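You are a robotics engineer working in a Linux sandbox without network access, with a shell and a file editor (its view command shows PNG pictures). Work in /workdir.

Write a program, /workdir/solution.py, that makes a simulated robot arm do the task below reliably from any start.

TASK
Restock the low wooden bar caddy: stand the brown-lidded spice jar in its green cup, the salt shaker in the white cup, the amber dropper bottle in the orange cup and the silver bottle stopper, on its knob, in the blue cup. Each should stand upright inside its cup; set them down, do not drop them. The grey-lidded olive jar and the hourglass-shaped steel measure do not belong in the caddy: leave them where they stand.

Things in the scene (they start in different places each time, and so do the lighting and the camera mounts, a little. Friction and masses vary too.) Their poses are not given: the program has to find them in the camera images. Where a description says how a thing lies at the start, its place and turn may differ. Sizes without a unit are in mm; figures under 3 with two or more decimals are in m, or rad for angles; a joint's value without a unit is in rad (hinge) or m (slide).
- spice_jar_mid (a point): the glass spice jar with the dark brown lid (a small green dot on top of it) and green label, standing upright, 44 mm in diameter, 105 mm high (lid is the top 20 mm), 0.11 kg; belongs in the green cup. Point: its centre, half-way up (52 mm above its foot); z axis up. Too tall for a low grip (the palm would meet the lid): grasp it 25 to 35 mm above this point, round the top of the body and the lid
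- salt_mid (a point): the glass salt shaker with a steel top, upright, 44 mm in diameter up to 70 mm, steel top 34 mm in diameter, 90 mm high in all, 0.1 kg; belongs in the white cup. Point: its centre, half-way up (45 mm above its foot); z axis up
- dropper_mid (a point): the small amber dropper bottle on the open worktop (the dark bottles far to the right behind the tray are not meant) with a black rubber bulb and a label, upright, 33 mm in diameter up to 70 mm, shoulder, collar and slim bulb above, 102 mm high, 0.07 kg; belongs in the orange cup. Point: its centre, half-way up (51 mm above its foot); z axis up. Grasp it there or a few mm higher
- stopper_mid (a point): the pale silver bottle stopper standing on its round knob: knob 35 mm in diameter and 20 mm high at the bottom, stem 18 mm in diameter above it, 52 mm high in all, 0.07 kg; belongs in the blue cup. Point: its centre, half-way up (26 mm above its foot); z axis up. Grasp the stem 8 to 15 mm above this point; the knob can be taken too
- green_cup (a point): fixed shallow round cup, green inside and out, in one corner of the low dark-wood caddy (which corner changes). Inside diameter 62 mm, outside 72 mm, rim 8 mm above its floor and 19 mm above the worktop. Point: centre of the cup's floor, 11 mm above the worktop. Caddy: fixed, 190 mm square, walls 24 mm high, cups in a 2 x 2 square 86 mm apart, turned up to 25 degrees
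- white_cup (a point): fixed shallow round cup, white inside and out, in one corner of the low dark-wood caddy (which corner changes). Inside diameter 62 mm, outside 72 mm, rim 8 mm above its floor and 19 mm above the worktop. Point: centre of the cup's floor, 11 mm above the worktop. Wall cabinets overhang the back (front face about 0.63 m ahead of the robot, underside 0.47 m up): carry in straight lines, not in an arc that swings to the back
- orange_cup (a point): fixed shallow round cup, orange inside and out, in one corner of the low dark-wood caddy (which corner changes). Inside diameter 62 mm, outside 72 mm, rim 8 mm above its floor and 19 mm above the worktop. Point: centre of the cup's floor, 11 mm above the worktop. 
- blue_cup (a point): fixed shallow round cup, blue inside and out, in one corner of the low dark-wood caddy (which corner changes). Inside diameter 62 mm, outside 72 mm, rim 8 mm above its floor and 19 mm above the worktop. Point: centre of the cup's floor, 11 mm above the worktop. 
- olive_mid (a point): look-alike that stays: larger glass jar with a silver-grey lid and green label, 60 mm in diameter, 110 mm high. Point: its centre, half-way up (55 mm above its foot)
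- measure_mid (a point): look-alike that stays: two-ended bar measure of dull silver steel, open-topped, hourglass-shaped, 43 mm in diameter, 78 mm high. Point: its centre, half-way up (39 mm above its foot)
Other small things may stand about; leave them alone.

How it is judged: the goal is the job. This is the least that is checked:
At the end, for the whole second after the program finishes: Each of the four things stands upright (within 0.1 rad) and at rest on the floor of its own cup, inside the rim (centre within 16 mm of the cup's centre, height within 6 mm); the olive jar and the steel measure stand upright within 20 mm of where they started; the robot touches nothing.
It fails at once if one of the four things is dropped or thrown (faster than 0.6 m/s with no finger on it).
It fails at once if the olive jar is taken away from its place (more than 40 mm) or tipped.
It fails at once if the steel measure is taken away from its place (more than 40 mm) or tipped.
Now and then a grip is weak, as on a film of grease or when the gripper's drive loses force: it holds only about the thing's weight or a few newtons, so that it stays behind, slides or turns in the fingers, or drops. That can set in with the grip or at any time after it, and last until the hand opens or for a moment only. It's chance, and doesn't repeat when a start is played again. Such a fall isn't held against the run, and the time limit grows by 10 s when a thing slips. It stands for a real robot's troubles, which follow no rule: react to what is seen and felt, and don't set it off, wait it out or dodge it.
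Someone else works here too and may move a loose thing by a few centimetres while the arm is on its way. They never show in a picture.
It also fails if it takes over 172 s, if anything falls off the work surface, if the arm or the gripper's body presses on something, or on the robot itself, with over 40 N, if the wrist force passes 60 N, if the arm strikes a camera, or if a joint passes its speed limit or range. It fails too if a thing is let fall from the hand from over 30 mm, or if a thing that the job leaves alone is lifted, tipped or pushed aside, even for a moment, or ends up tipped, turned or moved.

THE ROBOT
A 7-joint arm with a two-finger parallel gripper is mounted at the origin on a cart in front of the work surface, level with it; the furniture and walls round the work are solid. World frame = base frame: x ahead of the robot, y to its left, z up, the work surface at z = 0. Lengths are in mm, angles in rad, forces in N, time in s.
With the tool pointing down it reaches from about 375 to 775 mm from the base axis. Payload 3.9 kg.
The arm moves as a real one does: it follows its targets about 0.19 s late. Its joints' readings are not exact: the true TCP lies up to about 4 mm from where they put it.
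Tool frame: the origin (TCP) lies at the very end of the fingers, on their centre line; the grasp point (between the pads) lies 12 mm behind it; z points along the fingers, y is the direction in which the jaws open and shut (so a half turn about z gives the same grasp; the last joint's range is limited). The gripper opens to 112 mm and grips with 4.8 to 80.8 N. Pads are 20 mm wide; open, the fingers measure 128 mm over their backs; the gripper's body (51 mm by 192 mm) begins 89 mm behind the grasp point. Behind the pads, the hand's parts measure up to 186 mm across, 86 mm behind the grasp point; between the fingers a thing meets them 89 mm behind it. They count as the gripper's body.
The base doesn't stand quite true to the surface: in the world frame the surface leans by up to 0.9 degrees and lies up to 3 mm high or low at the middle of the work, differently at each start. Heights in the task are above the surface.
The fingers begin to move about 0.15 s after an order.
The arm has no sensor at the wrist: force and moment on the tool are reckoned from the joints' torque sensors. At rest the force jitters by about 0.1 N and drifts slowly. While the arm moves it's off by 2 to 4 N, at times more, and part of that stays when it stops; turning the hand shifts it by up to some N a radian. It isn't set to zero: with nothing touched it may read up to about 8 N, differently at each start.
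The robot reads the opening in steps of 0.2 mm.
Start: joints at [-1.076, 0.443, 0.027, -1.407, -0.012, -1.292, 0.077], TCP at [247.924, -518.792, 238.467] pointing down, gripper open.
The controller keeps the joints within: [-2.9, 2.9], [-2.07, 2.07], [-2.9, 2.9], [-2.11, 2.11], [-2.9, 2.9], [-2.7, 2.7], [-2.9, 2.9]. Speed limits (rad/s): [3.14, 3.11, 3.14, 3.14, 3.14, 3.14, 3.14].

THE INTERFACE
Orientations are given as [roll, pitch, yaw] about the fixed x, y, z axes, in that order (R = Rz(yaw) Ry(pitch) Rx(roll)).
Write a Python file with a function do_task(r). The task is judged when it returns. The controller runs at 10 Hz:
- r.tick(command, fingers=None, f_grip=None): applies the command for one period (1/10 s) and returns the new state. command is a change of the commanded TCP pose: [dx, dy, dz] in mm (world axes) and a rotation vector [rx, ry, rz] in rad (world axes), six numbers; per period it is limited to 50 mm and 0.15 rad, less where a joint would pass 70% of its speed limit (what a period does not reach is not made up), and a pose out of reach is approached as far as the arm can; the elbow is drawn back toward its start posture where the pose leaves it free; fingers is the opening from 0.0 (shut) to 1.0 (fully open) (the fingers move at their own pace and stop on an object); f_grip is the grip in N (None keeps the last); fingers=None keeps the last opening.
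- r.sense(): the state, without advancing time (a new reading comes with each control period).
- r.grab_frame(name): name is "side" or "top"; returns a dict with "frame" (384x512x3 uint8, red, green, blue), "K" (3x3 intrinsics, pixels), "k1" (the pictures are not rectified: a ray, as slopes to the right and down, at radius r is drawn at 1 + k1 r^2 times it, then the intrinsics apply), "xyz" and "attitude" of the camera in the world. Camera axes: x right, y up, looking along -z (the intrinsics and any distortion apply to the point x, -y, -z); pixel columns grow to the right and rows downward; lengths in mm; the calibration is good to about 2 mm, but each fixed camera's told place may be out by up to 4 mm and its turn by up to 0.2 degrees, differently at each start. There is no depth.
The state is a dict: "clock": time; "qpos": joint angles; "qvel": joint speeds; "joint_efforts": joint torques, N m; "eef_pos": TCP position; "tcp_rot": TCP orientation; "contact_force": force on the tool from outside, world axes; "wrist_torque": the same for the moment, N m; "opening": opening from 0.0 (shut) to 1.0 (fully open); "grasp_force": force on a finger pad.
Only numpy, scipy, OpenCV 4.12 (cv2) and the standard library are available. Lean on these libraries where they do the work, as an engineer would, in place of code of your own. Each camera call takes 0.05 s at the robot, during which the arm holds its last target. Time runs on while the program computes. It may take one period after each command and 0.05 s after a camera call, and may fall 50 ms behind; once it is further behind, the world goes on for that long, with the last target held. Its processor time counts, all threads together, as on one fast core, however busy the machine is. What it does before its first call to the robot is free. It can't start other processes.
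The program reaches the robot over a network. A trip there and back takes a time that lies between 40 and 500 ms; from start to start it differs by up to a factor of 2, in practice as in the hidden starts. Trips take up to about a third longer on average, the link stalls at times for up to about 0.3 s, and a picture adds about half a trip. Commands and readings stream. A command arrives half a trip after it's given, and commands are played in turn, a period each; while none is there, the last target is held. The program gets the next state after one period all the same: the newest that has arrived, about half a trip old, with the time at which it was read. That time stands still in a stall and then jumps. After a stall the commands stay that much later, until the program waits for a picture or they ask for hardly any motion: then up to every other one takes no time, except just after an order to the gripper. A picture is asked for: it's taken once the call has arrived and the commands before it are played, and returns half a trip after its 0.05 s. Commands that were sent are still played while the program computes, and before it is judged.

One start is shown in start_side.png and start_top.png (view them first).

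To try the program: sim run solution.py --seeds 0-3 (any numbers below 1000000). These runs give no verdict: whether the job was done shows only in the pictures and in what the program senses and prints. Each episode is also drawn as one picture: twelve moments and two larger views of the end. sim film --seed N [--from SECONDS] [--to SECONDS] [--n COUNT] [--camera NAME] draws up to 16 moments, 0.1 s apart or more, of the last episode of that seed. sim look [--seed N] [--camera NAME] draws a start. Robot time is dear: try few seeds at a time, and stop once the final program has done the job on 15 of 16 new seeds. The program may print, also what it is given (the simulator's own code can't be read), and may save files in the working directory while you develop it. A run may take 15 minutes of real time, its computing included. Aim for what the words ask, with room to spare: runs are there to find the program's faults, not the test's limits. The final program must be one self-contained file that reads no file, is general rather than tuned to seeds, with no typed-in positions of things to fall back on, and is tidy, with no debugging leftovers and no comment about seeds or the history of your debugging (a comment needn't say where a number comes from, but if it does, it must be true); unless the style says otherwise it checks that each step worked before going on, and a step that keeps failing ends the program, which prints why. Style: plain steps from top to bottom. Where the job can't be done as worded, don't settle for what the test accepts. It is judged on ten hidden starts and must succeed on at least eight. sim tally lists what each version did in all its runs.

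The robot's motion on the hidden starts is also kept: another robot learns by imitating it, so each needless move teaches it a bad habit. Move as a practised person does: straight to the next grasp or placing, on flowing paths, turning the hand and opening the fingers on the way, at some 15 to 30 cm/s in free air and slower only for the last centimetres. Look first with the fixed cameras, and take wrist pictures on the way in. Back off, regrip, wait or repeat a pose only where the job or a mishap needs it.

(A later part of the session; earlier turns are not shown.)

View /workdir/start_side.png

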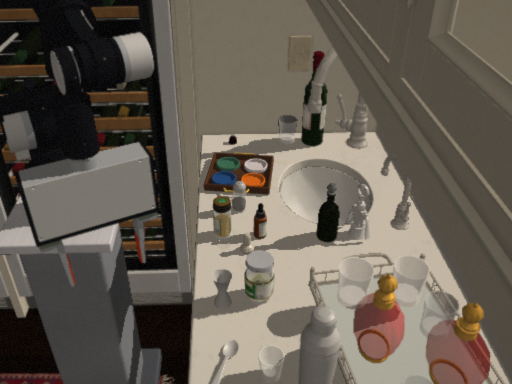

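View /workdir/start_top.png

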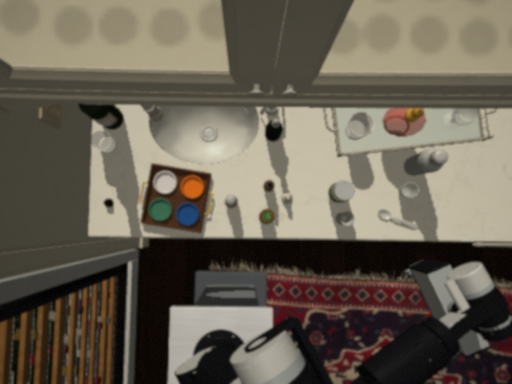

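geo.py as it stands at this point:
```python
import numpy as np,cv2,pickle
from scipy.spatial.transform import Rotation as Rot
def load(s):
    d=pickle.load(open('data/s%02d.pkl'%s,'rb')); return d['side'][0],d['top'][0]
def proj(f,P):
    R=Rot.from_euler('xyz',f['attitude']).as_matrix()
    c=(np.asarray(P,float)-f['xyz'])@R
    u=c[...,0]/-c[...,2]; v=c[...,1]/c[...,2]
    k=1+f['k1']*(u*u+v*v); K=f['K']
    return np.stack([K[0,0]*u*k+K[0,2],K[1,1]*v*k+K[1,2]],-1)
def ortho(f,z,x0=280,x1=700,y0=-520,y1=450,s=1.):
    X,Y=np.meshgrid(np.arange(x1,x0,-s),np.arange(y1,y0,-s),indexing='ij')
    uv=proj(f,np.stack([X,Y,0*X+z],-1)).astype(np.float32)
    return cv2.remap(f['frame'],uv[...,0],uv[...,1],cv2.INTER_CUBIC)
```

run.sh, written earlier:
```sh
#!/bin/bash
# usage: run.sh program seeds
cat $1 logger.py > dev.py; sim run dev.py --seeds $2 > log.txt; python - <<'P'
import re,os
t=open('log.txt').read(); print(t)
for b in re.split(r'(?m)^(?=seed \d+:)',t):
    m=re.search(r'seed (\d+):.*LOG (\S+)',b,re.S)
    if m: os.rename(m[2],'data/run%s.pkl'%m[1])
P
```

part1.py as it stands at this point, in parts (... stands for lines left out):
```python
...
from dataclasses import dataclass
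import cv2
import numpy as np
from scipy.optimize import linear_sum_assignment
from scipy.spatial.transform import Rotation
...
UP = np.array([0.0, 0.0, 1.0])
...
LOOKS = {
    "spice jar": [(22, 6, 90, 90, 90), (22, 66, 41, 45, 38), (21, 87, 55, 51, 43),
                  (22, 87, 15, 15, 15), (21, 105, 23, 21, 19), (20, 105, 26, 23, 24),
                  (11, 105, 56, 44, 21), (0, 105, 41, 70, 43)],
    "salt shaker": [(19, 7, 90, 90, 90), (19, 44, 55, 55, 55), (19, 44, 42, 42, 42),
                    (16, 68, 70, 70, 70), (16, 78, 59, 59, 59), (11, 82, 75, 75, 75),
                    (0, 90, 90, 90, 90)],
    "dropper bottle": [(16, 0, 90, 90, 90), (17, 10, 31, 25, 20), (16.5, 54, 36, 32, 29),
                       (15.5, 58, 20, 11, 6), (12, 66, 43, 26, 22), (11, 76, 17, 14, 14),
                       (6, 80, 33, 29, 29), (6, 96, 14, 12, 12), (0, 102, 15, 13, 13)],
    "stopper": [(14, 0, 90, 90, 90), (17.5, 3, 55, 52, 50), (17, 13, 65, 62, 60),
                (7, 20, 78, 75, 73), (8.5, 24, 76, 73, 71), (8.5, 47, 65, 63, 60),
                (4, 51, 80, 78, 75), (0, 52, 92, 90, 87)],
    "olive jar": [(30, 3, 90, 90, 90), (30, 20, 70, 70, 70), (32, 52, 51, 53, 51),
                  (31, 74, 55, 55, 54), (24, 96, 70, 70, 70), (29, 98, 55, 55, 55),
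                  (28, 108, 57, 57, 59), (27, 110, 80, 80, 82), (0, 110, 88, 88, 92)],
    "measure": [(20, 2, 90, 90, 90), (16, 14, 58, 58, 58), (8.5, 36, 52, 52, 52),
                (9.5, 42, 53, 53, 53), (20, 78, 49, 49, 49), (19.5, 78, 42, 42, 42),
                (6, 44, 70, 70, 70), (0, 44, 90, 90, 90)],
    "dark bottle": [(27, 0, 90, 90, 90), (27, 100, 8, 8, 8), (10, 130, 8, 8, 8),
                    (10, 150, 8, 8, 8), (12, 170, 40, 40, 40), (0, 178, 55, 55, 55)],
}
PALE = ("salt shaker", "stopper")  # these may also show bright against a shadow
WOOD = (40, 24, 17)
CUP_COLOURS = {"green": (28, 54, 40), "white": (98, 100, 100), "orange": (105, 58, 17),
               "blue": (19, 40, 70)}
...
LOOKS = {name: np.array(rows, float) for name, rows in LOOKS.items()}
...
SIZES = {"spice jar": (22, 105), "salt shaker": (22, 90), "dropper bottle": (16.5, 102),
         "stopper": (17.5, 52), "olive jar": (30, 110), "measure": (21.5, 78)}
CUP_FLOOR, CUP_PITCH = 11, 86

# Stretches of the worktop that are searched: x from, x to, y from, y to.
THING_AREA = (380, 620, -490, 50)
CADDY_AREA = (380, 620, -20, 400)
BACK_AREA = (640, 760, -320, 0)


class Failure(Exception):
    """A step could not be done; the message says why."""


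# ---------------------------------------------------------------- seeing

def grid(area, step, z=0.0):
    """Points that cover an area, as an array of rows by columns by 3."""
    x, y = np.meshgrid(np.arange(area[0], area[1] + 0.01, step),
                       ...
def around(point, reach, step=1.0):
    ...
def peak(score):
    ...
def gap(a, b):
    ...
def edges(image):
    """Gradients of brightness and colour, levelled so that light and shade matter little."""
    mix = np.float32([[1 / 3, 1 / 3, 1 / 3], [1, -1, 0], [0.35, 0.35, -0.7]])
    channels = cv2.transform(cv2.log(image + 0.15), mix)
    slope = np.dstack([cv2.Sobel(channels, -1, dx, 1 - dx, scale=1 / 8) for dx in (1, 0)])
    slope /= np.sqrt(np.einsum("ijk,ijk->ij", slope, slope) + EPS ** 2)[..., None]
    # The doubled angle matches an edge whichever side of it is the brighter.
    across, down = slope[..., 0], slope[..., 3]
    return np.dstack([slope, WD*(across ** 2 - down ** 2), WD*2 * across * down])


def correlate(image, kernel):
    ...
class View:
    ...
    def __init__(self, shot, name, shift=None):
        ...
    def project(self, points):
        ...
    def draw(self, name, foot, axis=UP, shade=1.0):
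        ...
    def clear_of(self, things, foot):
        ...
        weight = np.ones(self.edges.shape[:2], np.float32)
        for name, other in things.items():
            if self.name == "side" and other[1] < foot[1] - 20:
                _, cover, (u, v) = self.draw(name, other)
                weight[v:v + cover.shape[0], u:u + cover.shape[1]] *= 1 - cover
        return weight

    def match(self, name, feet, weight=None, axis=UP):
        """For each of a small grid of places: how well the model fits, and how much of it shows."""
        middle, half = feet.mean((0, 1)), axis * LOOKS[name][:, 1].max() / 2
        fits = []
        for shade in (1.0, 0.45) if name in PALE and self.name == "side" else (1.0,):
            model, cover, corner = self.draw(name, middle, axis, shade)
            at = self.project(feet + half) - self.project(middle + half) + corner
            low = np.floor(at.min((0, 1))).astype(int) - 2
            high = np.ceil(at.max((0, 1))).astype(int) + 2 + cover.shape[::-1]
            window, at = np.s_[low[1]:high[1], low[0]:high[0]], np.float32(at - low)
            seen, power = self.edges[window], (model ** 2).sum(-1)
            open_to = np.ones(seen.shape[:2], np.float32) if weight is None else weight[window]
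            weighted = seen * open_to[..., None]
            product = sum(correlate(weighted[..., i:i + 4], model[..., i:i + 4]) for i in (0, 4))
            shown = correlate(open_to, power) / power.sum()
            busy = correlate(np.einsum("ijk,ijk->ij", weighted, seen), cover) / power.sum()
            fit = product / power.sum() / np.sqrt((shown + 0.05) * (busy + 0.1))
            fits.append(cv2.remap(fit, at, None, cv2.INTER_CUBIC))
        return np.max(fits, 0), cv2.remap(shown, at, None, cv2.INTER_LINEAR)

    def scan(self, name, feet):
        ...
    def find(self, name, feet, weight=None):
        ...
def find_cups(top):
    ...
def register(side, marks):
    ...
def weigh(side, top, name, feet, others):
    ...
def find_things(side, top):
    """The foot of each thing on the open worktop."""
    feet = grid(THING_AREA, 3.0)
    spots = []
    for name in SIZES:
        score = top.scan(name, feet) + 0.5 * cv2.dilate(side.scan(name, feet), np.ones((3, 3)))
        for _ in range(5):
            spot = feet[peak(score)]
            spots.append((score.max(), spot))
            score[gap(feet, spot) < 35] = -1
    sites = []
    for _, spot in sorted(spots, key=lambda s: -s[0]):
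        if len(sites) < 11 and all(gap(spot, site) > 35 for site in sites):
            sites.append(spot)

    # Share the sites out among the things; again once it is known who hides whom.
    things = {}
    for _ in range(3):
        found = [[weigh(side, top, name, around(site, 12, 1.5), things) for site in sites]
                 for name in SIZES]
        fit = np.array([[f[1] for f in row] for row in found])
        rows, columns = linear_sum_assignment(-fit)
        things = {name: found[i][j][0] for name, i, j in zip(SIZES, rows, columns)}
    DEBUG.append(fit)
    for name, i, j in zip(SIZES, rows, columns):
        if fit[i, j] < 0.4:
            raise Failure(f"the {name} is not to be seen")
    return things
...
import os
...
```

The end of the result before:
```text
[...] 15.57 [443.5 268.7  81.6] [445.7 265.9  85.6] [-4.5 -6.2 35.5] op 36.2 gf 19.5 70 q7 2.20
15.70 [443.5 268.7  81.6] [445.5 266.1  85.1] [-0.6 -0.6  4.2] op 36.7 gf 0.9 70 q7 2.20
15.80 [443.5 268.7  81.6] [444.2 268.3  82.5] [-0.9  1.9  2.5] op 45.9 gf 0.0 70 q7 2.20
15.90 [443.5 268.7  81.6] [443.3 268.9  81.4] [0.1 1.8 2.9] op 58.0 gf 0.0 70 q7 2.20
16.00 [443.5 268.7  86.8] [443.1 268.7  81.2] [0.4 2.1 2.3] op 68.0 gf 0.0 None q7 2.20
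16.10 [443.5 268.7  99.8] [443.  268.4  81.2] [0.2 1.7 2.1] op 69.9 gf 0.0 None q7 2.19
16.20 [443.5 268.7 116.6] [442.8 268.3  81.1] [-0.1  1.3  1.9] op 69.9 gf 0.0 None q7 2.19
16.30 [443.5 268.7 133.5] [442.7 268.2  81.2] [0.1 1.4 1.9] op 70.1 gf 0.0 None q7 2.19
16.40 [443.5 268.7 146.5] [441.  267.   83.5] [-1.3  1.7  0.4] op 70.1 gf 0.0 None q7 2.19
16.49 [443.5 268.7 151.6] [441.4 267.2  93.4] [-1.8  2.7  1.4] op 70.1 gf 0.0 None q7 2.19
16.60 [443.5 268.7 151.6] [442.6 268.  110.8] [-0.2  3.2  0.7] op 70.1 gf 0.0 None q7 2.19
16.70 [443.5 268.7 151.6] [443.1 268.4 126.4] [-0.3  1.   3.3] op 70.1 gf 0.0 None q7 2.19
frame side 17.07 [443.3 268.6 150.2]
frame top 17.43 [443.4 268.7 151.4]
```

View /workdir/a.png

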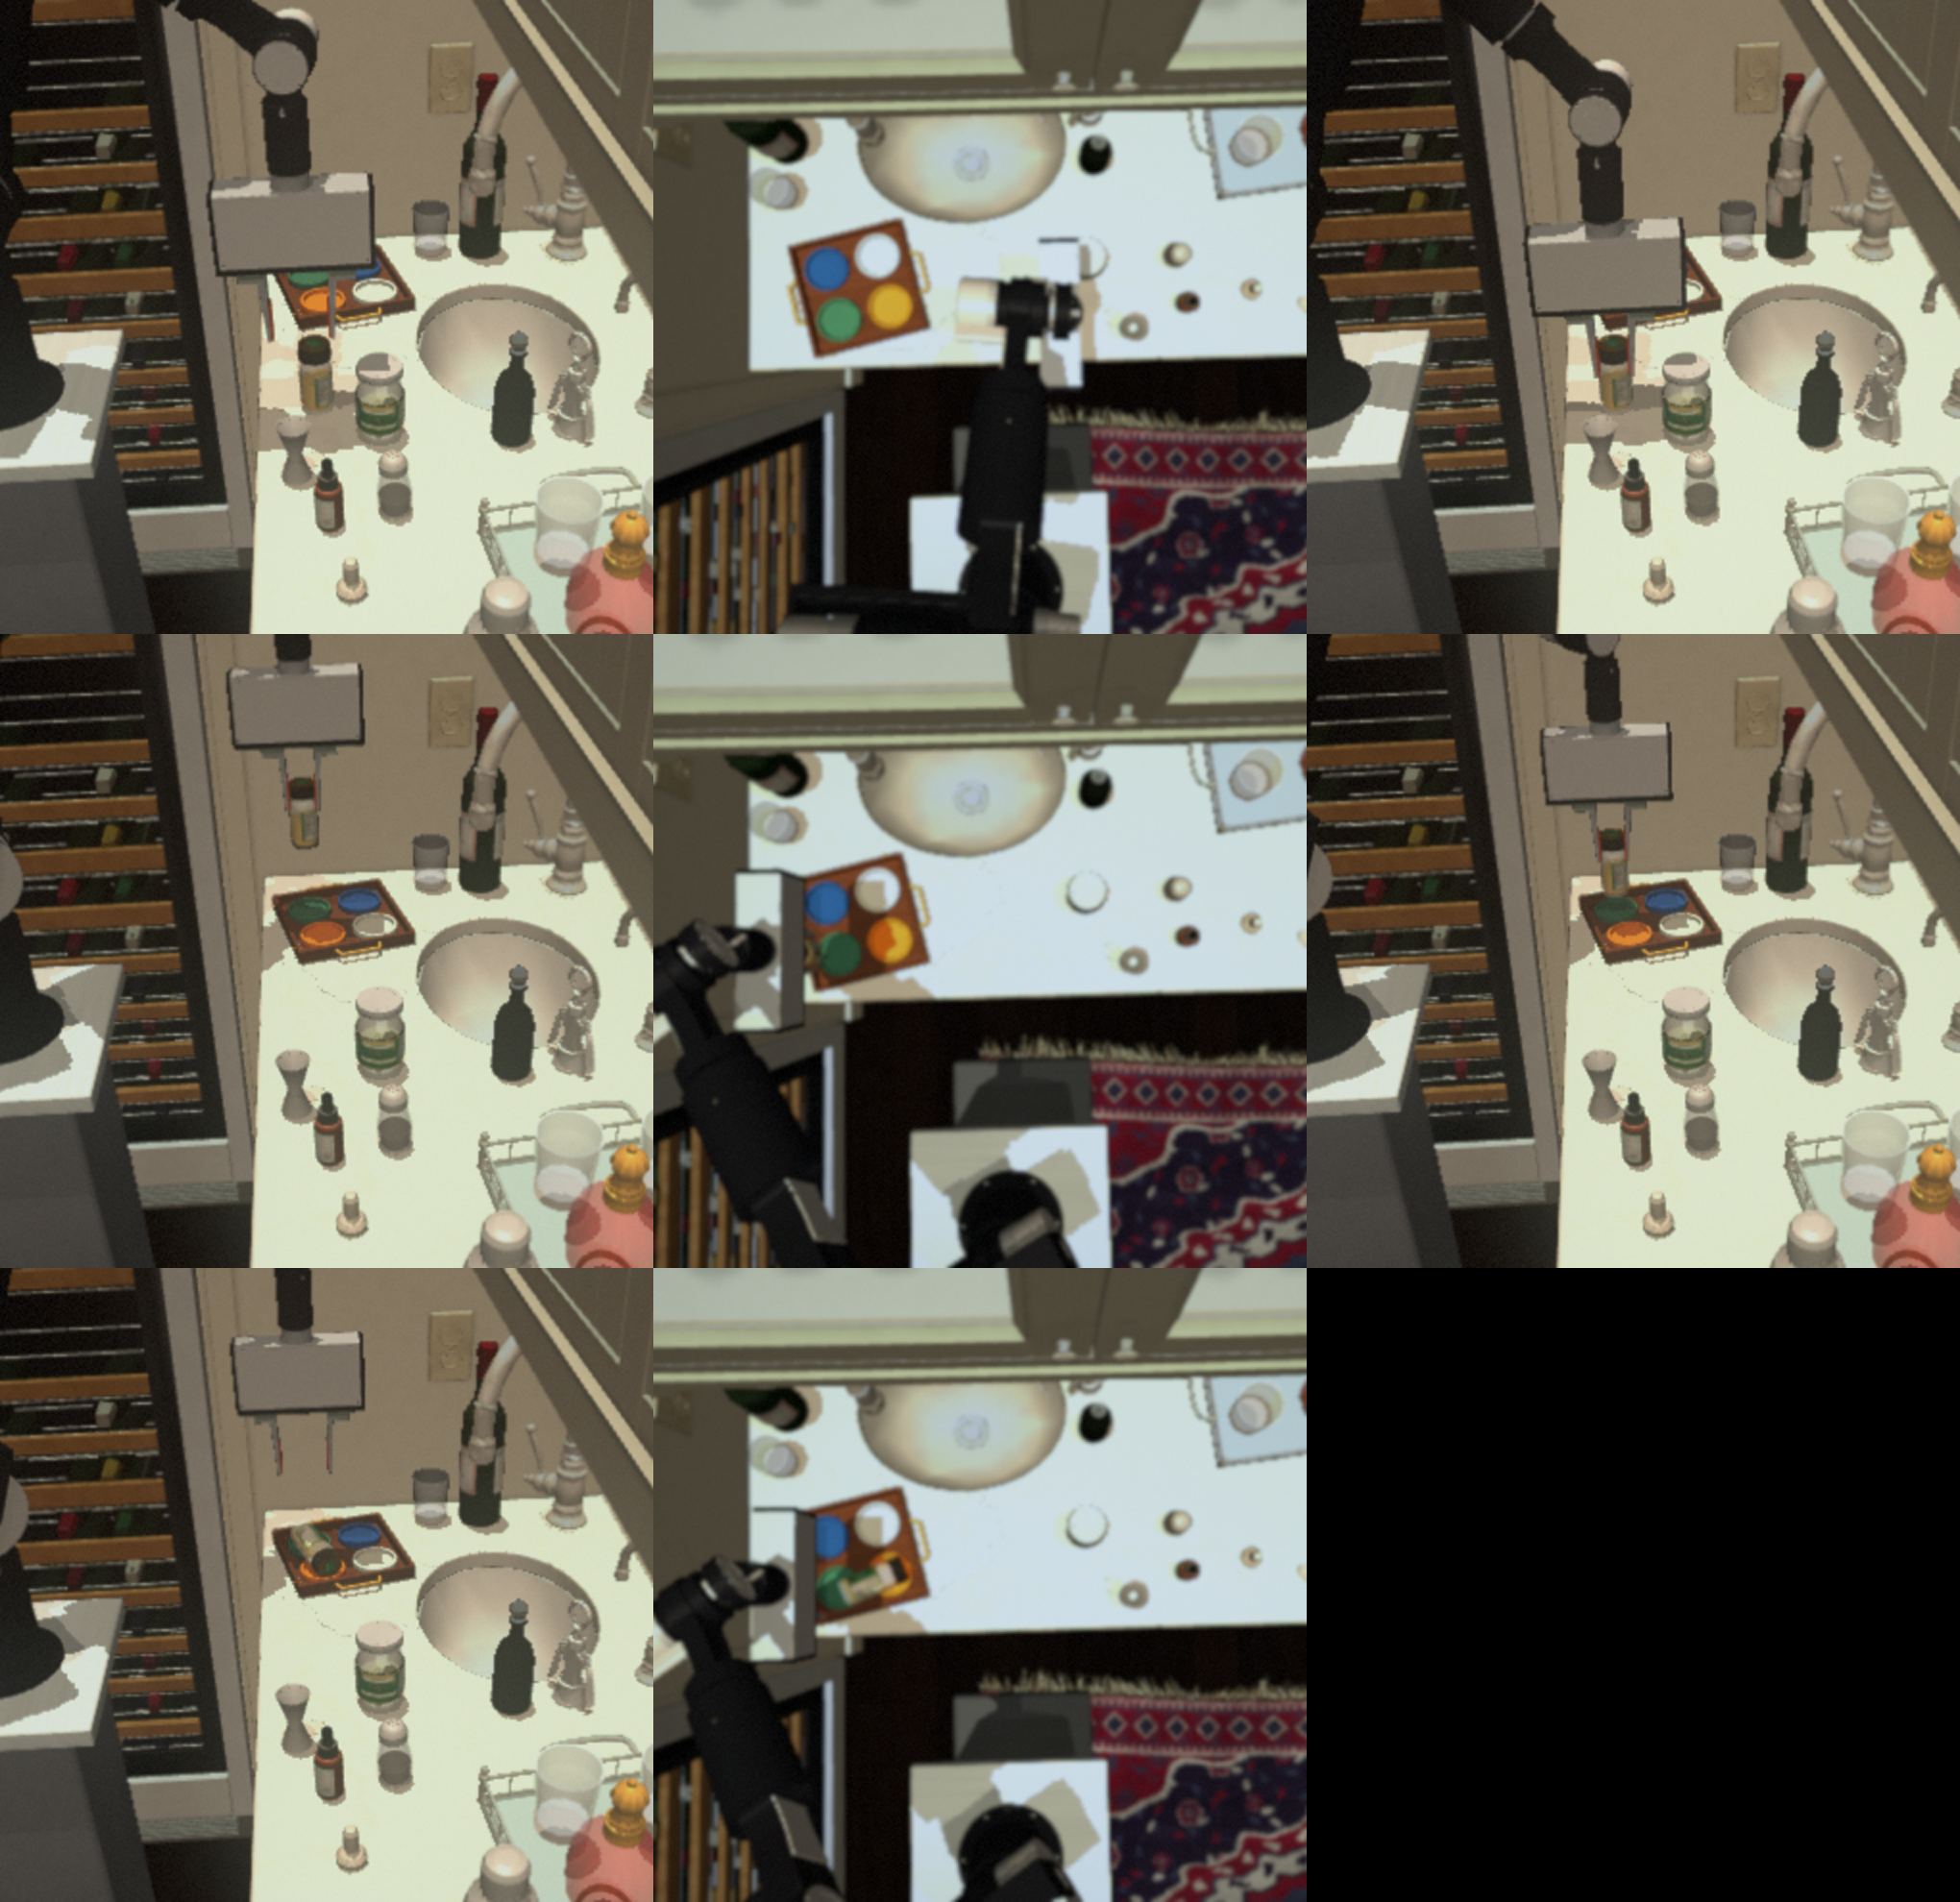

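```bash
cd /workdir; cat > fk.py <<'E'
import pickle,numpy as np
from scipy.spatial.transform import Rotation as Ro
from scipy.optimize import least_squares
L=pickle.load(open('data/run8.pkl','rb')); S=[e[4] for e in L if e[0]=='t']
Q=np.array([s['qpos'] for s in S]);P=np.array([s['eef_pos'] for s in S]);R=Ro.from_euler('xyz',[s['tcp_rot'] for s in S])
print(Q[[0,35,45,75,-1]].round(2))
import itertools
best=[]
for sg in itertools.product((1,-1),repeat=6):
    sg=(1,)+sg; T=Ro.identity(len(Q)); Ms=[]
    for i,a in enumerate('zyzyzyz'):
        T=T*Ro.from_euler(a,sg[i]*Q[:,i:i+1]); Ms.append(T.as_matrix())
    D=(T.inv()*R); e=(D*D[0].inv()).magnitude().max(); best.append((e,sg,Ms,D[0]))
best.sort(key=lambda b:b[0]); e,sg,Ms,D=best[0]; print(e,sg,D.as_rotvec())
A=np.concatenate([np.tile([[0],[0],[1]],(len(Q),1,1)),Ms[0][:,:,1:2],Ms[1][:,:,2:],Ms[3][:,:,2:],Ms[5][:,:,2:],Ms[5][:,:,1:2],Ms[2][:,:,:1]],2).reshape(-1,7)
x,res,*_=np.linalg.lstsq(A,P.ravel(),rcond=None); print(x,res)
res,_=pickle.load(open('data/truth.pkl','rb'))
print(sorted([(int(p[0]),int(p[1]),n,s) for s,r in res.items() for n,p in r.items()])[-22:])
E
python fk.py; python - <<'E'
import pickle,numpy as np,cv2
from geo import *
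L=[e for e in pickle.load(open('data/run8.pkl','rb')) if e[0]=='f']
a,b=L[2][2],L[3][2]
A=cv2.resize(a['frame'][:260,120:512],None,fx=3,fy=3,interpolation=cv2.INTER_CUBIC)
B=cv2.resize(b['frame'][:260,100:362],None,fx=3,fy=3,interpolation=cv2.INTER_CUBIC)
for im,f,o in ((A,a,120),(B,b,100)):
    def pt(P): return ((proj(f,np.array(P,float))-[o,0])*3+1).astype(int)
    for z in range(130,600,50): cv2.circle(im,pt([439.5,-83.7,z]),2,(255,0,0),-1)
    for x,z,c in ((630,470,(255,0,0)),(660,470,(0,255,0)),(630,700,(0,0,255))):
        for y in range(-700,400,25): cv2.circle(im,pt([x,y,z]),2,c,-1)
cv2.imwrite('a.png',np.hstack([A,B])[...,::-1])
cv2.imwrite('b.png',cv2.resize(ortho(b,470,x0=250,x1=720,y0=-250,y1=150),None,fx=2,fy=2)[...,::-1])
E
```

View /workdir/a.png

View /workdir/b.png

```text
[[-1.08  0.44  0.03 -1.41 -0.01 -1.29  0.08]
 [-0.13  0.31  0.03 -1.93 -0.01 -0.89  1.48]
 [-0.1   0.4  -0.01 -1.99  0.   -0.75  1.46]
 [ 0.31  0.23  0.07 -1.81 -0.02 -1.1   1.96]
 [ 0.62  0.44 -0.   -1.73  0.   -0.97  2.19]]
1.0400945180721735e-15 (1, 1, 1, -1, 1, -1, 1) [-5.46852820e-16  1.70306079e-17 -3.14159265e+00]
[ 261.22082861   65.75644483  464.12496268  384.71435621  335.46816229
 -104.38168486    2.45544534] [98.36581313]
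[(558, -350, 'salt', 9), (558, -320, 'dropper', 4), (559, -338, 'olive', 12), (559, -317, 'salt', 20), (565, -237, 'olive', 16), (569, -395, 'measure', 13), (570, -89, 'measure', 19), (571, -194, 'olive', 15), (572, -397, 'salt', 21), (573, -348, 'dropper', 7), (574, -277, 'dropper', 17), (579, -304, 'olive', 1), (582, -151, 'spice', 9), (583, -387, 'olive', 6), (583, -182, 'stopper', 14), (584, -264, 'olive', 0), (584, -179, 'stopper', 3), (587, -396, 'measure', 16), (588, -202, 'salt', 7), (592, -217, 'spice', 21), (593, -224, 'stopper', 18), (593, -157, 'olive', 5)]
```

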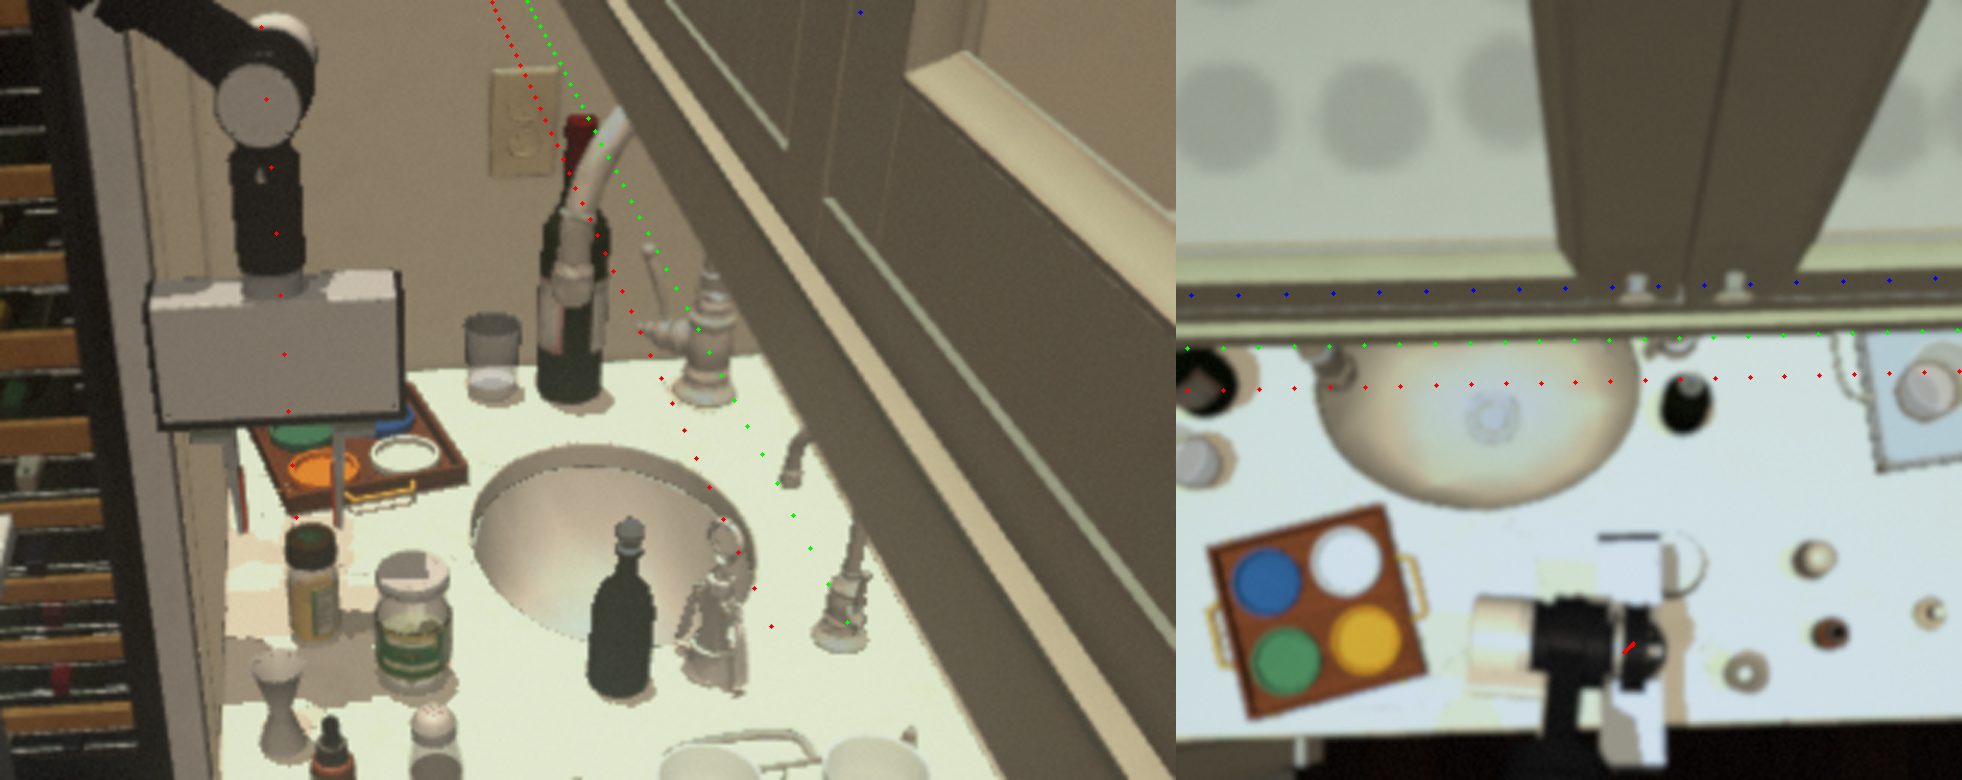

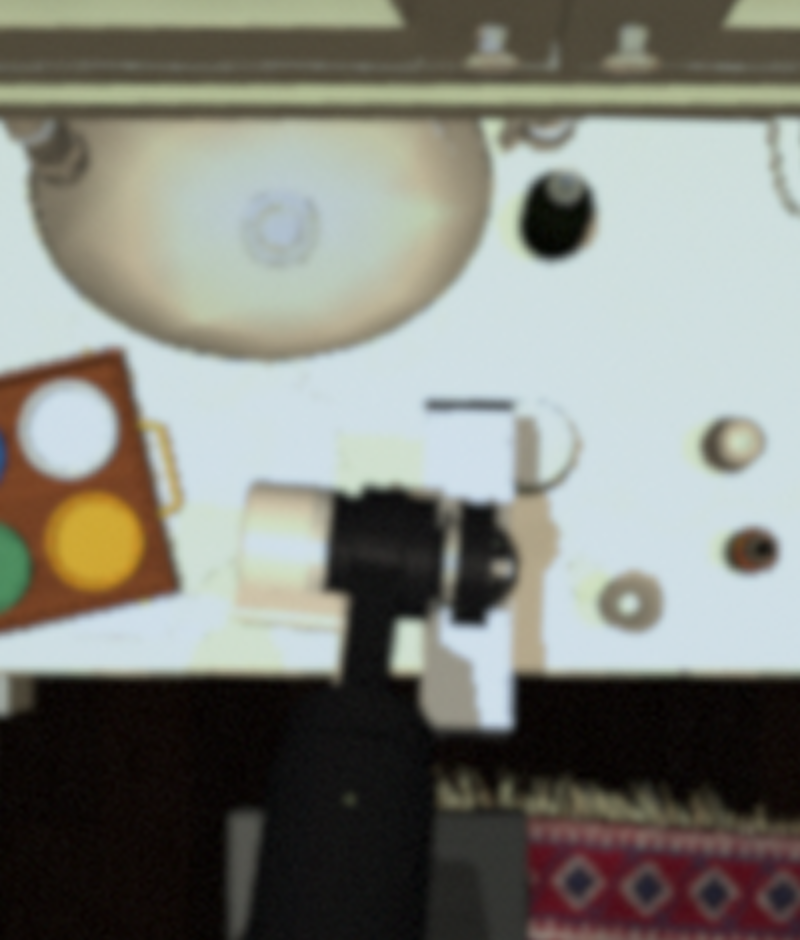

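```bash
cd /workdir; cat > t4.py <<'E'
from geo import *
from part1 import *
C=[]
for s in range(24):
    a,b=load(s); cups=find_cups(View(b,'top')); C+= [(*p[:2],s) for p in cups.values()]
C=np.array(C); q=np.arctan2(C[:,1],C[:,0])+np.arcsin(39/np.hypot(C[:,0],C[:,1]))
ye=C[:,1]+110*np.cos(q)+35*np.sin(q); o=np.argsort(-ye)[:8]
print(np.c_[C[o],ye[o],C[o,0]-110*np.sin(q[o])+35*np.cos(q[o])].round()); print(C[np.argsort(-C[:,0])[:8]].round()); print(C.min(0),C.max(0))
a,b=load(0)
A=cv2.resize(a['frame'][0:200,150:400],None,fx=4,fy=4,interpolation=cv2.INTER_CUBIC)
B=cv2.resize(b['frame'][70:270,40:290],None,fx=4,fy=4,interpolation=cv2.INTER_CUBIC)
for im,f,o in ((A,a,[150,0]),(B,b,[40,70])):
    def pt(P): return ((proj(f,np.array(P,float))-o)*4+1.5).astype(int)
    for x in range(300,800,25): cv2.circle(im,pt([x,420,0]),2,(255,0,0),-1)
    for z in range(0,500,25): cv2.circle(im,pt([370,420,z]),2,(0,255,0),-1)
    for z in range(0,400,25): cv2.circle(im,pt([690,160,z]),2,(0,0,255) if z%100 else (0,255,255),-1)
cv2.imwrite('a.png',np.hstack([A,B])[...,::-1])
E
python t4.py
```

View /workdir/a.png

```text
[[516. 317.  20. 427. 482.]
 [430. 314.  20. 420. 386.]
 [471. 300.  15. 409. 434.]
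 [524. 292.   1. 403. 493.]
 [456. 294.   5. 403. 417.]
 [526. 288.   8. 400. 497.]
 [477. 290.  23. 400. 442.]
 [478. 289.  21. 399. 443.]]
[[574. 254.  19.]
 [574. 229.   7.]
 [573. 251.  12.]
 [567. 108.   9.]
 [567. 160.  10.]
 [565. 221.   4.]
 [564. 161.   0.]
 [562. 240.   2.]]
[430.40006229  69.18837887   0.        ] [573.74227385 316.59993771  23.        ]
```

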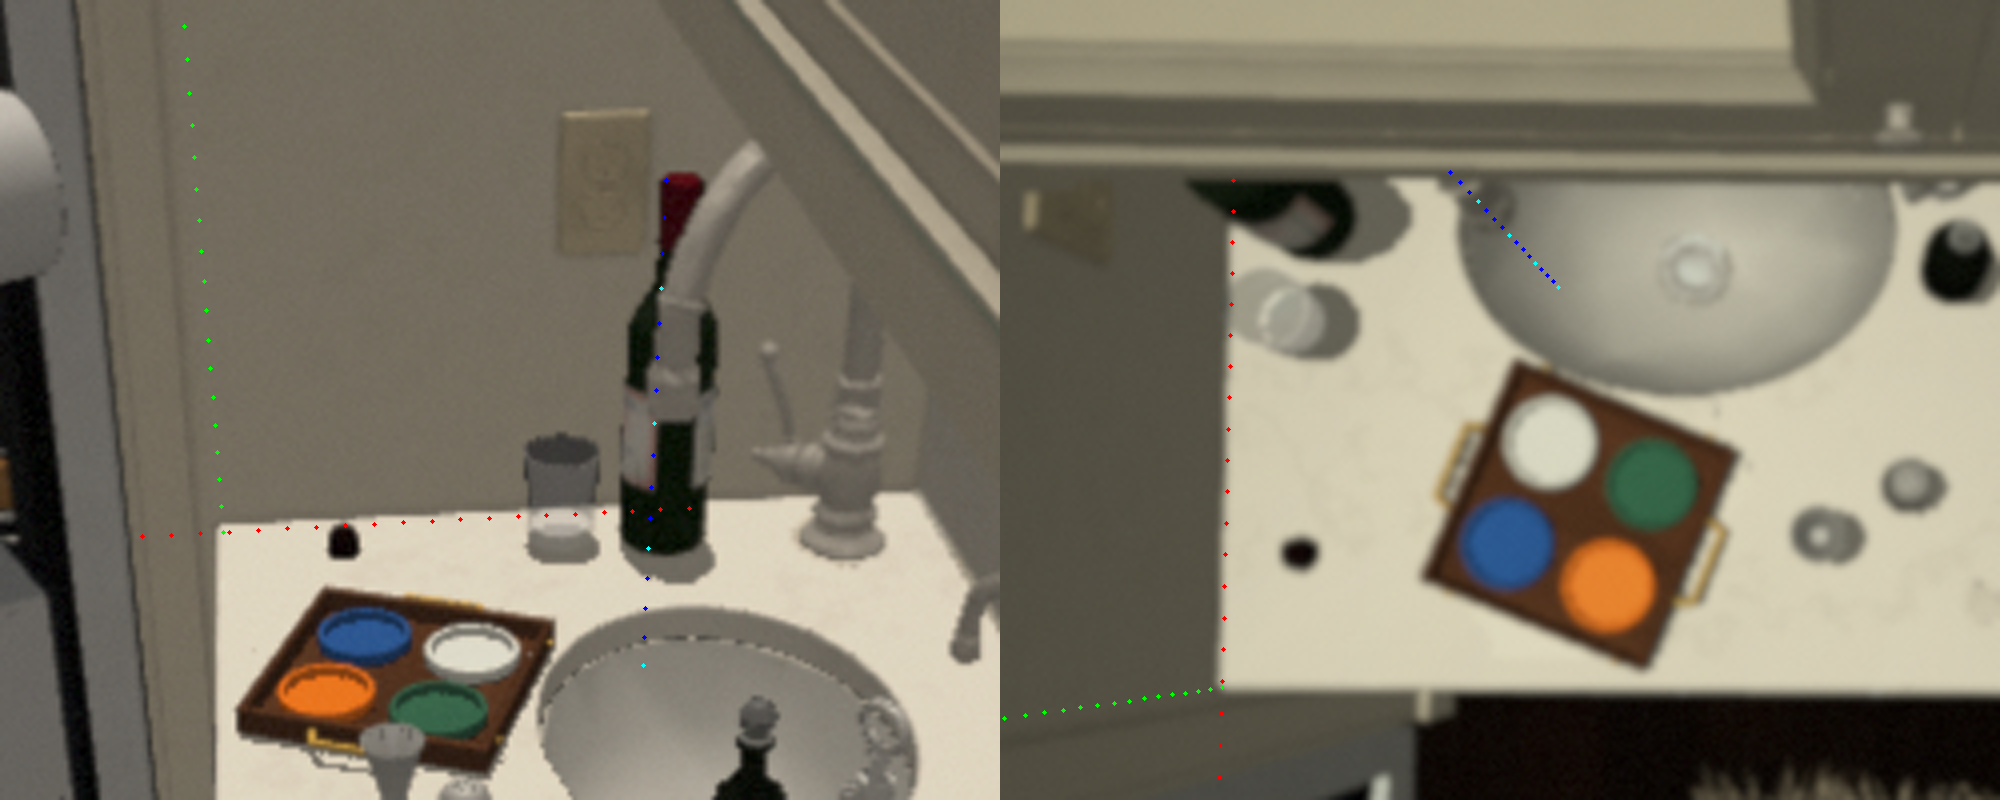

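```bash
cd /workdir; python - <<'E'
s=open('part1.py').read()
s=s[:s.index('DEBUG=[]')].replace('    DEBUG.append(fit)\n','').replace('EPS **','0.04 **').replace('WD*(across ** 2 - down ** 2), WD*2 * across * down','across ** 2 - down ** 2, 2 * across * down')
a=s.index('    "dark bottle"');b=s.index('}\nPALE'); s=s[:a]+s[b:]
s=s.replace('BACK_AREA = (640, 760, -320, 0)\n','')
s=s.replace('from scipy.optimize','from scipy.ndimage import gaussian_filter1d\nfrom scipy.optimize')
s=s.replace('''    def match(self''','''    def clear_of_hand(self, weight, arm):
        """The same weights, less the pixels behind the hand's body and its nearer finger."""
        point, turn, half = arm.grasp_point(), arm.attitude(), arm.width() / 2
        near = np.sign(turn[:, 1] @ (self.place - point))
        for box in ([(-26, 26), (-96, 96), (-190, -86)],
                    [(-10, 10), (near * half, near * (half + 9)), (-86, FINGER_TIP)],
                    [(-10, 10), (-near * half, -near * (half + 9)), (-86, FINGER_TIP)]):
            corners = point + np.stack(np.meshgrid(*box), -1).reshape(-1, 3) @ turn.T
            outline = cv2.convexHull(np.int32(np.rint(self.project(corners))))
            cv2.fillConvexPoly(weight, outline, 0.0)
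        return weight

    def match(self''')
s=s.replace('''

class Failure''','''
# For each thing to be moved: its cup, the height at which it is gripped, and its width there.
JOBS = {"spice jar": ("green", 80, 44), "salt shaker": ("white", 54, 44),
        "dropper bottle": ("orange", 54, 33), "stopper": ("blue", 40, 18)}

FINGER_TIP, WRIST = 12, 323  # beyond and behind the grasp point
FULL_OPENING, FINGER_ROOM, GRIP = 112, 13, 13
SPEED, ACCELERATION, TURN_RATE, PERIOD = 280, 650, 1.0, 0.1

# Room left by the furniture: the wall cabinets, the tap and bottles at the back, the left wall.
CABINET_X, BACK_X, WALL_Y = 620, 662, 398


class Mishap(Exception):
    """A step went wrong in a way that another try may mend."""


class Failure''')
open('part1.py','w').write(s)
E
cat > part2.py <<'E'


# ---------------------------------------------------------------- moving

def wrist_reach(wrist):
    """Largest x and y of the wrist's motor, a drum that juts out to the left of the arm."""
    bearing = np.arctan2(wrist[1], wrist[0]) + np.arcsin(39 / np.hypot(wrist[0], wrist[1]))
    ahead = np.array([np.cos(bearing), np.sin(bearing)])
    left = np.array([-ahead[1], ahead[0]])
    return wrist[:2] + np.maximum(110 * left, -30 * left) + 35 * abs(ahead)


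def hand_attitude(point, jaw, pitch):
    """The hand pointing down, its jaws at an angle to x, pitched about the line of the jaws.

    It also leans back as far as is needed to keep the wrist off the wall cabinets.
    """
    turn = Rotation.from_euler("xzxz", [np.pi, -np.pi / 2, pitch, jaw])
    wrist = point - WRIST * turn.apply(UP)
    excess = max(wrist_reach(wrist)[0] - CABINET_X, 0) * np.clip((wrist[2] - 405) / 32, 0, 1)
    return Rotation.from_euler("y", -1.15 * excess / WRIST) * turn


def smooth_path(corners):
    """Points about 1 mm apart along a polyline whose corners are rounded."""
    corners = np.array(corners, float)
    along = np.r_[0, np.cumsum(np.linalg.norm(np.diff(corners, axis=0), axis=1))]
    steps = np.linspace(0, along[-1], int(along[-1]) + 3)
    path = np.stack([np.interp(steps, along, c) for c in corners.T], 1)
    padded = np.pad(path, ((70, 70), (0, 0)), "reflect", reflect_type="odd")
    return gaussian_filter1d(padded, 16, axis=0)[70:-70]


class Arm:
    """Streams the hand along smooth paths. Points are those of the grasp point, in the map."""

    def __init__(self, robot):
        self.robot, self.state = robot, robot.sense()
        self.bias = np.zeros(3)  # the arm's frame less the map's
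        self.tcp, self.turn = self.state["eef_pos"].copy(), Rotation.from_matrix(self.attitude())
        self.jaw, self.pitch = self.state["tcp_rot"][2] + np.pi / 2, 0.0
        self.idle_force = self.state["contact_force"].copy()

    def attitude(self):
        return Rotation.from_euler("xyz", self.state["tcp_rot"]).as_matrix()

    def grasp_point(self):
        return self.state["eef_pos"] - FINGER_TIP * self.attitude()[:, 2] - self.bias

    def target(self):
        return self.tcp - FINGER_TIP * self.turn.apply(UP) - self.bias

    def width(self):
        return self.state["opening"] * FULL_OPENING

    def picture(self, camera, shift=None):
        shot = self.robot.grab_frame(camera)
        self.state = self.robot.sense()
        return View(shot, camera, shift)

    def step(self, point=None, width=None):
        """One period: aim for a point, or hold still, and perhaps set the fingers."""
        command = np.zeros(6)
        if point is not None:
            turn = hand_attitude(point, self.jaw, self.pitch)
            tcp = point + self.bias + FINGER_TIP * turn.apply(UP)
            command = np.r_[tcp - self.tcp, (turn * self.turn.inv()).as_rotvec()]
            self.tcp, self.turn = tcp, turn
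        fingers = None if width is None else width / FULL_OPENING
        self.state = self.robot.tick(command, fingers=fingers, f_grip=GRIP)

    def hold(self, periods, width=None):
        for _ in range(periods):
            self.step(width=width)

    def move(self, corners, jaw=None, pitch=None, width=None, held=None, landing=np.inf):
        """Go by way of the corners, turning the hand and setting the fingers once under way.

        held is the width of a thing in the hand; landing is the speed at the very end.
        """
        path = smooth_path([self.target(), *corners])
        piece = np.linalg.norm(np.diff(path, axis=0), axis=1) + 1e-6
        along = np.r_[0, np.cumsum(piece)]

        # The hand turns while it travels level, and has done so well before the end.
        start = np.array([self.jaw, self.pitch])
        end = np.array([self.jaw if jaw is None else jaw, self.pitch if pitch is None else pitch])
        level = np.r_[0, np.cumsum(gap(path[1:], path[:-1]))]
        progress = level / level[-1] / 0.7 if level[-1] > 100 else along / min(along[-1], 25)
        share = (1 - np.cos(np.pi * progress.clip(0, 1))) / 2
        angles = start + share[:, None] * (end - start)

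        # As fast as the bends, the turning and the acceleration allow.
        heading = np.diff(path, axis=0) / piece[:, None]
        bend = np.r_[0, np.linalg.norm(np.diff(heading, axis=0), axis=1) / piece[1:], 0]
        turning = np.linalg.norm(np.gradient(angles, along, axis=0), axis=1)
        speed = np.min([np.sqrt(ACCELERATION / (bend + 1e-9)), TURN_RATE / (turning + 1e-9),
                        np.minimum(landing + 4 * (along[-1] - along), SPEED)], 0)
        speed[[0, -1]] = 0
        gain = 2 * ACCELERATION * along
        squared = np.minimum.accumulate(speed ** 2 - gain) + gain
        squared = np.minimum.accumulate((squared + gain)[::-1])[::-1] - gain
        speed = np.sqrt(squared.clip(1e-6))
        times = np.r_[0, np.cumsum(2 * piece / (speed[1:] + speed[:-1]))]

        for time in np.linspace(0, times[-1], int(times[-1] / PERIOD) + 2)[1:]:
            *point, self.jaw, self.pitch, done = (np.interp(time, times, column) for column in
                                                  (*path.T, *angles.T, share))
            self.step(np.array(point), width if done > 0.1 else None)
            if held and self.width() < held - 8:
                raise Mishap("it slipped from the fingers")
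            if np.linalg.norm(self.state["contact_force"] - self.idle_force) > 25:
                self.step(self.grasp_point() + 5 * UP)
                self.hold(6)
                raise Mishap("the hand met something on its way")


def route(start, end, things, radius, headroom):
    """Corners of the straight way from start to end, arched over the things that stand in it.

    radius is that of what travels; headroom is how far above a thing's top the path must run.
    """
    length = max(gap(start, end), 1e-3)
    ahead = (end - start) * (1, 1, 0) / length
    posts = [(0.0, start[2]), (length, end[2])]
    for name, foot in things.items():
        at = (foot - start) @ ahead
        aside = gap(foot, start + at * ahead)
        reach = SIZES[name][0] + radius + 18
        closest = gap(foot, start + np.clip(at, 0, length) * ahead)
        if closest < min(reach, gap(foot, start) - 2, gap(foot, end) - 2):
            half = np.sqrt(reach ** 2 - aside ** 2)
            posts += [(np.clip(at + side * half, 0, length), foot[2] + SIZES[name][1] + headroom)
                      for side in (-1, 1)]
    arch = []  # the upper hull of the posts
    for at, z in sorted(posts):
        while len(arch) > 1 and ((arch[-1][0] - arch[-2][0]) * (z - arch[-2][1])
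                                 >= (arch[-1][1] - arch[-2][1]) * (at - arch[-2][0])):
            arch.pop()
        arch.append((at, z))
    return [start * (1, 1, 0) + at * ahead + z * UP for at, z in arch] + [end]


def finger_room(foot, jaws, width, others):
    """For each angle of the jaws, the least gap between the open fingers and the other things."""
    room = np.full(len(jaws), np.inf)
    for name, other in others.items():
        local = complex(*(other - foot)[:2]) * np.exp(-1j * jaws)
        outside = np.hypot((abs(local.real) - width / 2 - 9).clip(0), (abs(local.imag) - 10).clip(0))
        room = np.minimum(room, outside - SIZES[name][0])
    return room


def choose_jaws(foot, width, others, cup, now):
    """Angles of the jaws for taking a thing and for setting it down, and the hand's pitch.

    Jaws along x are best: the side camera then sees between the fingers, and measures the very
    direction in which they centre the thing.
    """
    jaws = np.radians(np.arange(-75, 106, 3))
    reach_x = 96 * abs(np.cos(jaws)) + 26 * abs(np.sin(jaws))
    reach_y = 96 * abs(np.sin(jaws)) + 26 * abs(np.cos(jaws))
    cost = (abs(jaws) + 0.3 * abs(jaws - now)
            + 0.015 * (16 - finger_room(foot, jaws, width, others)).clip(0) ** 2
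            + 0.3 * (foot[0] + reach_x - BACK_X).clip(0))
    take = jaws[cost.argmin()]
    excess = max(wrist_reach(cup)[1] - WALL_Y, 0)
    allowed = (jaws > -0.45) & (cup[1] + reach_y < WALL_Y) & ((abs(jaws) < 0.8) | (excess == 0))
    put = jaws[(abs(jaws - take) + 9 * ~allowed).argmin()]
    return take, put, excess / WRIST / max(np.cos(put), 0.5)


# ---------------------------------------------------------------- the job

@dataclass
class Scene:
    cups: dict         # the centre of each cup's floor
    things: dict       # the foot of each thing
    shift: np.ndarray  # the side camera's offset from the map

    def others(self, name):
        return {other: foot for other, foot in self.things.items() if other != name}


def survey(arm):
    """Find the cups and the things before the arm moves."""
    side, top = arm.picture("side"), arm.picture("top")
    cups = find_cups(top)
    register(side, cups)
    things = find_things(side, top)
    register(side, cups | things)

    # Neither camera's place is known better than the other's: split the difference in x.
    middle = np.mean(list(things.values()), 0)
    pixels_per_mm = (side.project(middle + (1, 0, 0)) - side.project(middle))[0]
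    arm.bias[0] = side.shift[0, 0] / pixels_per_mm / 2
    print('DBG',{n:p[:2].round() for n,p in things.items()},{n:p[:2].round() for n,p in cups.items()},arm.bias.round(1))
    return Scene(cups, things, side.shift), side


def choose_next(scene, side, waiting):
    """The thing that is in plain sight, has room round it, and has least in its way."""
    def cost(name):
        cup, _, width = JOBS[name]
        foot, others = scene.things[name], scene.others(name)
        shown = side.find(name, around(foot, 1), side.clear_of(others, foot))[2]
        room = finger_room(foot, np.radians([-30, 0, 30]), width + 2 * FINGER_ROOM, others).max()
        highest = max(corner[2] for corner in route(foot, scene.cups[cup], others, 32, 0))
        return (8 * max(0.8 - shown, 0) + 0.1 * max(15 - room, 0) + highest / 100
                - scene.cups[cup][1] / 150)
    return min(waiting, key=cost)


def approach(arm, scene, name):
    """Bring the open hand over the thing."""
    cup, _, width = JOBS[name]
    foot, opening = scene.things[name], width + 2 * FINGER_ROOM
    jaw, _, pitch = choose_jaws(foot, opening, scene.others(name), scene.cups[cup], arm.jaw)
    start, headroom = arm.target(), FINGER_TIP + 24

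    def above(point):
        tops = [other[2] + SIZES[n][1] for n, other in scene.things.items()
                if gap(other, point) < SIZES[n][0] + 62]
        return point * (1, 1, 0) + max([point[2], *np.add(tops, headroom)]) * UP

    arm.move(route(above(start), above(foot), scene.things, 50, headroom), jaw, pitch, opening)


def look_again(arm, scene, name):
    """The thing may have been moved meanwhile: find it below the hand."""
    side, foot, others = arm.picture("side", scene.shift), scene.things[name], scene.others(name)
    weight = side.clear_of_hand(side.clear_of(others, foot), arm)
    feet = around(foot, 60)
    fit, shown = side.match(name, feet, weight)
    score = shown * fit + (1 - shown) * 0.35 + 0.08 * (gap(feet, foot) < 7)
    for other, place in others.items():
        score[gap(feet, place) < SIZES[name][0] + SIZES[other][0] - 5] = 0
    best = peak(score)
    print('DBG look',name,(feet[best]-foot)[:2],'fit %.2f shown %.2f next %.2f'%(fit[best],shown[best],score[gap(feet,feet[best])>12].max()),'jaw %.2f'%arm.jaw)
    if score[best] < 0.4:
        raise Mishap("it is not where it was")
    if gap(feet[best], foot) > 7:
        print(f"The {name} has been moved by {gap(feet[best], foot):.0f} mm.")
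        scene.things[name] = feet[best]
    elif shown[best] > 0.5:
        scene.things[name] = np.array([feet[best][0], *foot[1:]])


def grasp(arm, scene, name):
    """Lower the hand round the thing and shut it. Returns the jaws' angle for setting down."""
    cup, height, width = JOBS[name]
    foot = scene.things[name]
    jaw, put, pitch = choose_jaws(foot, width + 2 * FINGER_ROOM, scene.others(name),
                                  scene.cups[cup], arm.jaw)
    over = foot * (1, 1, 0) + arm.target()[2] * UP
    arm.move([over - 8 * UP, foot + height * UP], jaw, pitch, landing=45)
    for _ in range(20):
        before = arm.width()
        arm.step(width=0)
        if arm.width() < 3 or arm.state["grasp_force"] > GRIP / 2 and before - arm.width() < 0.5:
            break
    print('DBG grip %.1f %.1f'%(arm.width(),arm.state["grasp_force"]))
    if abs(arm.width() - width) > 4:
        raise Mishap(f"the fingers shut to {arm.width():.0f} mm, not {width} mm")
    if arm.state["grasp_force"] < GRIP / 2:
        raise Mishap("the grip is weak")
    return put


def carry(arm, scene, name, jaw, side):
    """Lift the thing and bring it over its cup, to where the side camera can see it."""
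    cup, height, width = JOBS[name]
    others, end = scene.others(name), scene.cups[cup] + 32 * UP
    while side.find(name, around(end, 1), side.clear_of(others, end))[2] < 0.85:
        end = end + 10 * UP
    corners = route(scene.things[name] + 45 * UP, end, others, 32, 28)
    arm.move([corner + height * UP for corner in corners], jaw, held=width, landing=40)
    arm.hold(2)


def sight_in_hand(arm, scene, name):
    """Where the thing's foot hangs, relative to the grasp point, by the side picture."""
    height = JOBS[name][1]
    side = arm.picture("side", scene.shift)
    foot = arm.grasp_point() - height * UP
    weight = side.clear_of_hand(side.clear_of(scene.others(name), foot), arm)
    offsets = grid((-14, 14, -32, 14), 0.5)[..., [0, 2, 1]]
    seen, fit, shown = side.find(name, foot + offsets, weight)
    print('DBG hand',(seen-foot).round(1),'fit %.2f shown %.2f'%(fit,shown),'t %.1f'%arm.state['clock'])
    if fit < 0.3:
        raise Mishap("it does not hang upright in the hand")
    return seen - arm.grasp_point()


def set_down(arm, scene, name, hang):
    """Lower the thing into its cup until the floor is felt."""
    cup, _, width = JOBS[name]
    goal = scene.cups[cup] - hang
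    arm.move([goal + 20 * UP, goal + 5 * UP], held=width, landing=25)
    forces = []
    while True:
        now = arm.grasp_point()
        forces.append(arm.state["contact_force"][2])
        if forces[-1] > np.median(forces) + 4:
            break
        if now[2] < goal[2] - 14:
            raise Mishap("the cup's floor is not felt")
        target = arm.target()
        arm.step(goal * (1, 1, 0) + np.clip(now[2] - 4.5, target[2] - 1.4, target[2]) * UP)
    print('DBG touch %.1f'%(now[2]-goal[2]),'t %.1f'%arm.state['clock'])
    arm.step(goal * (1, 1, 0) + now[2] * UP)


def release(arm, scene, name):
    """Open the hand and see that the thing stands in its cup."""
    cup, _, width = JOBS[name]
    arm.hold(3, width + 2 * FINGER_ROOM)
    side = arm.picture("side", scene.shift)
    floor = scene.things[name] = scene.cups[cup]
    weight = side.clear_of_hand(side.clear_of(scene.others(name), floor), arm)
    seen, fit, shown = side.find(name, around(floor, 20), weight)
    print('DBG placed',(seen-floor)[:2].round(1),'fit %.2f shown %.2f'%(fit,shown))


def do_task(r):
    arm = Arm(r)
    try:
        scene, side = survey(arm)
        waiting = list(JOBS)
        while waiting:
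            name = choose_next(scene, side, waiting)
            approach(arm, scene, name)
            look_again(arm, scene, name)
            jaw = grasp(arm, scene, name)
            carry(arm, scene, name, jaw, side)
            hang = sight_in_hand(arm, scene, name)
            set_down(arm, scene, name, hang)
            release(arm, scene, name)
            waiting.remove(name)
        arm.move([np.array([330,arm.target()[1]-60,250])][:0]+[arm.target()*(1,1,0)+170*UP, np.array([340,150,240])])
        arm.picture("side"), arm.picture("top")
    except (Failure, Mishap) as trouble:
        print(f"Stopped: {trouble}.", arm.state['clock'])
        arm.hold(5); arm.picture("side"), arm.picture("top")
E
cat part1.py part2.py > try.py; ./run.sh try.py 8
```

```text
seed 8: stopped at 0.73 s: the program stopped with an error, or used up its computing time (0.73 s)
  peaks (forces smoothed over 0.04 s; joint_speed as a share of its limit): {'wrist_N': 0.02, 'joint_speed': 0.0}
  printed:
    Traceback (most recent call last):
      File "/workdir/dev.py", line 655, in do_task
        try: _inner(R)
             ~~~~~~^^^
      File "/workdir/dev.py", line 629, in do_task
        approach(arm, scene, name)
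        ~~~~~~~~^^^^^^^^^^^^^^^^^^
      File "/workdir/dev.py", line 523, in approach
        arm.move(route(above(start), above(foot), scene.things, 50, headroom), jaw, pitch, opening)
        ~~~~~~~~^^^^^^^^^^^^^^^^^^^^^^^^^^^^^^^^^^^^^^^^^^^^^^^^^^^^^^^^^^^^^^^^^^^^^^^^^^^^^^^^^^^
      File "/workdir/dev.py", line 406, in move
        self.step(np.array(point), width if done > 0.1 else None)
        ~~~~~~~~~^^^^^^^^^^^^^^^^^^^^^^^^^^^^^^^^^^^^^^^^^^^^^^^^
      File "/workdir/dev.py", line 362, in step
        turn = hand_attitude(point, self.jaw, self.pitch)
      File "/workdir/dev.py", line 315, in hand_attitude
        turn = Rotation.from_euler("xzxz", [np.pi, -np.pi / 2, pitch, jaw])
      File "scipy/spatial/transform/_rotation.pyx", line 1413, in scipy.spatial.transform._rotation.Rotation.from_euler
    ValueError: Expected axis specification to be a non-empty string of upto 3 characters, got xzxz
    DBG {'spice jar': array([438., -84.]), 'salt shaker': array([ 534., -288.]), 'dropper bottle': array([ 455., -301.]), 'stopper': array([ 474., -414.]), 'olive jar': array([ 527., -134.]), 'measure': array([ 416., -210.])} {'green': array([442., 269.]), 'white': array([546., 205.]), 'orange': array([462., 185.]), 'blue': array([526., 288.])} [0.9 0.  0. ]
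    LOG data/r1799219135173859491.pkl
1 run
```

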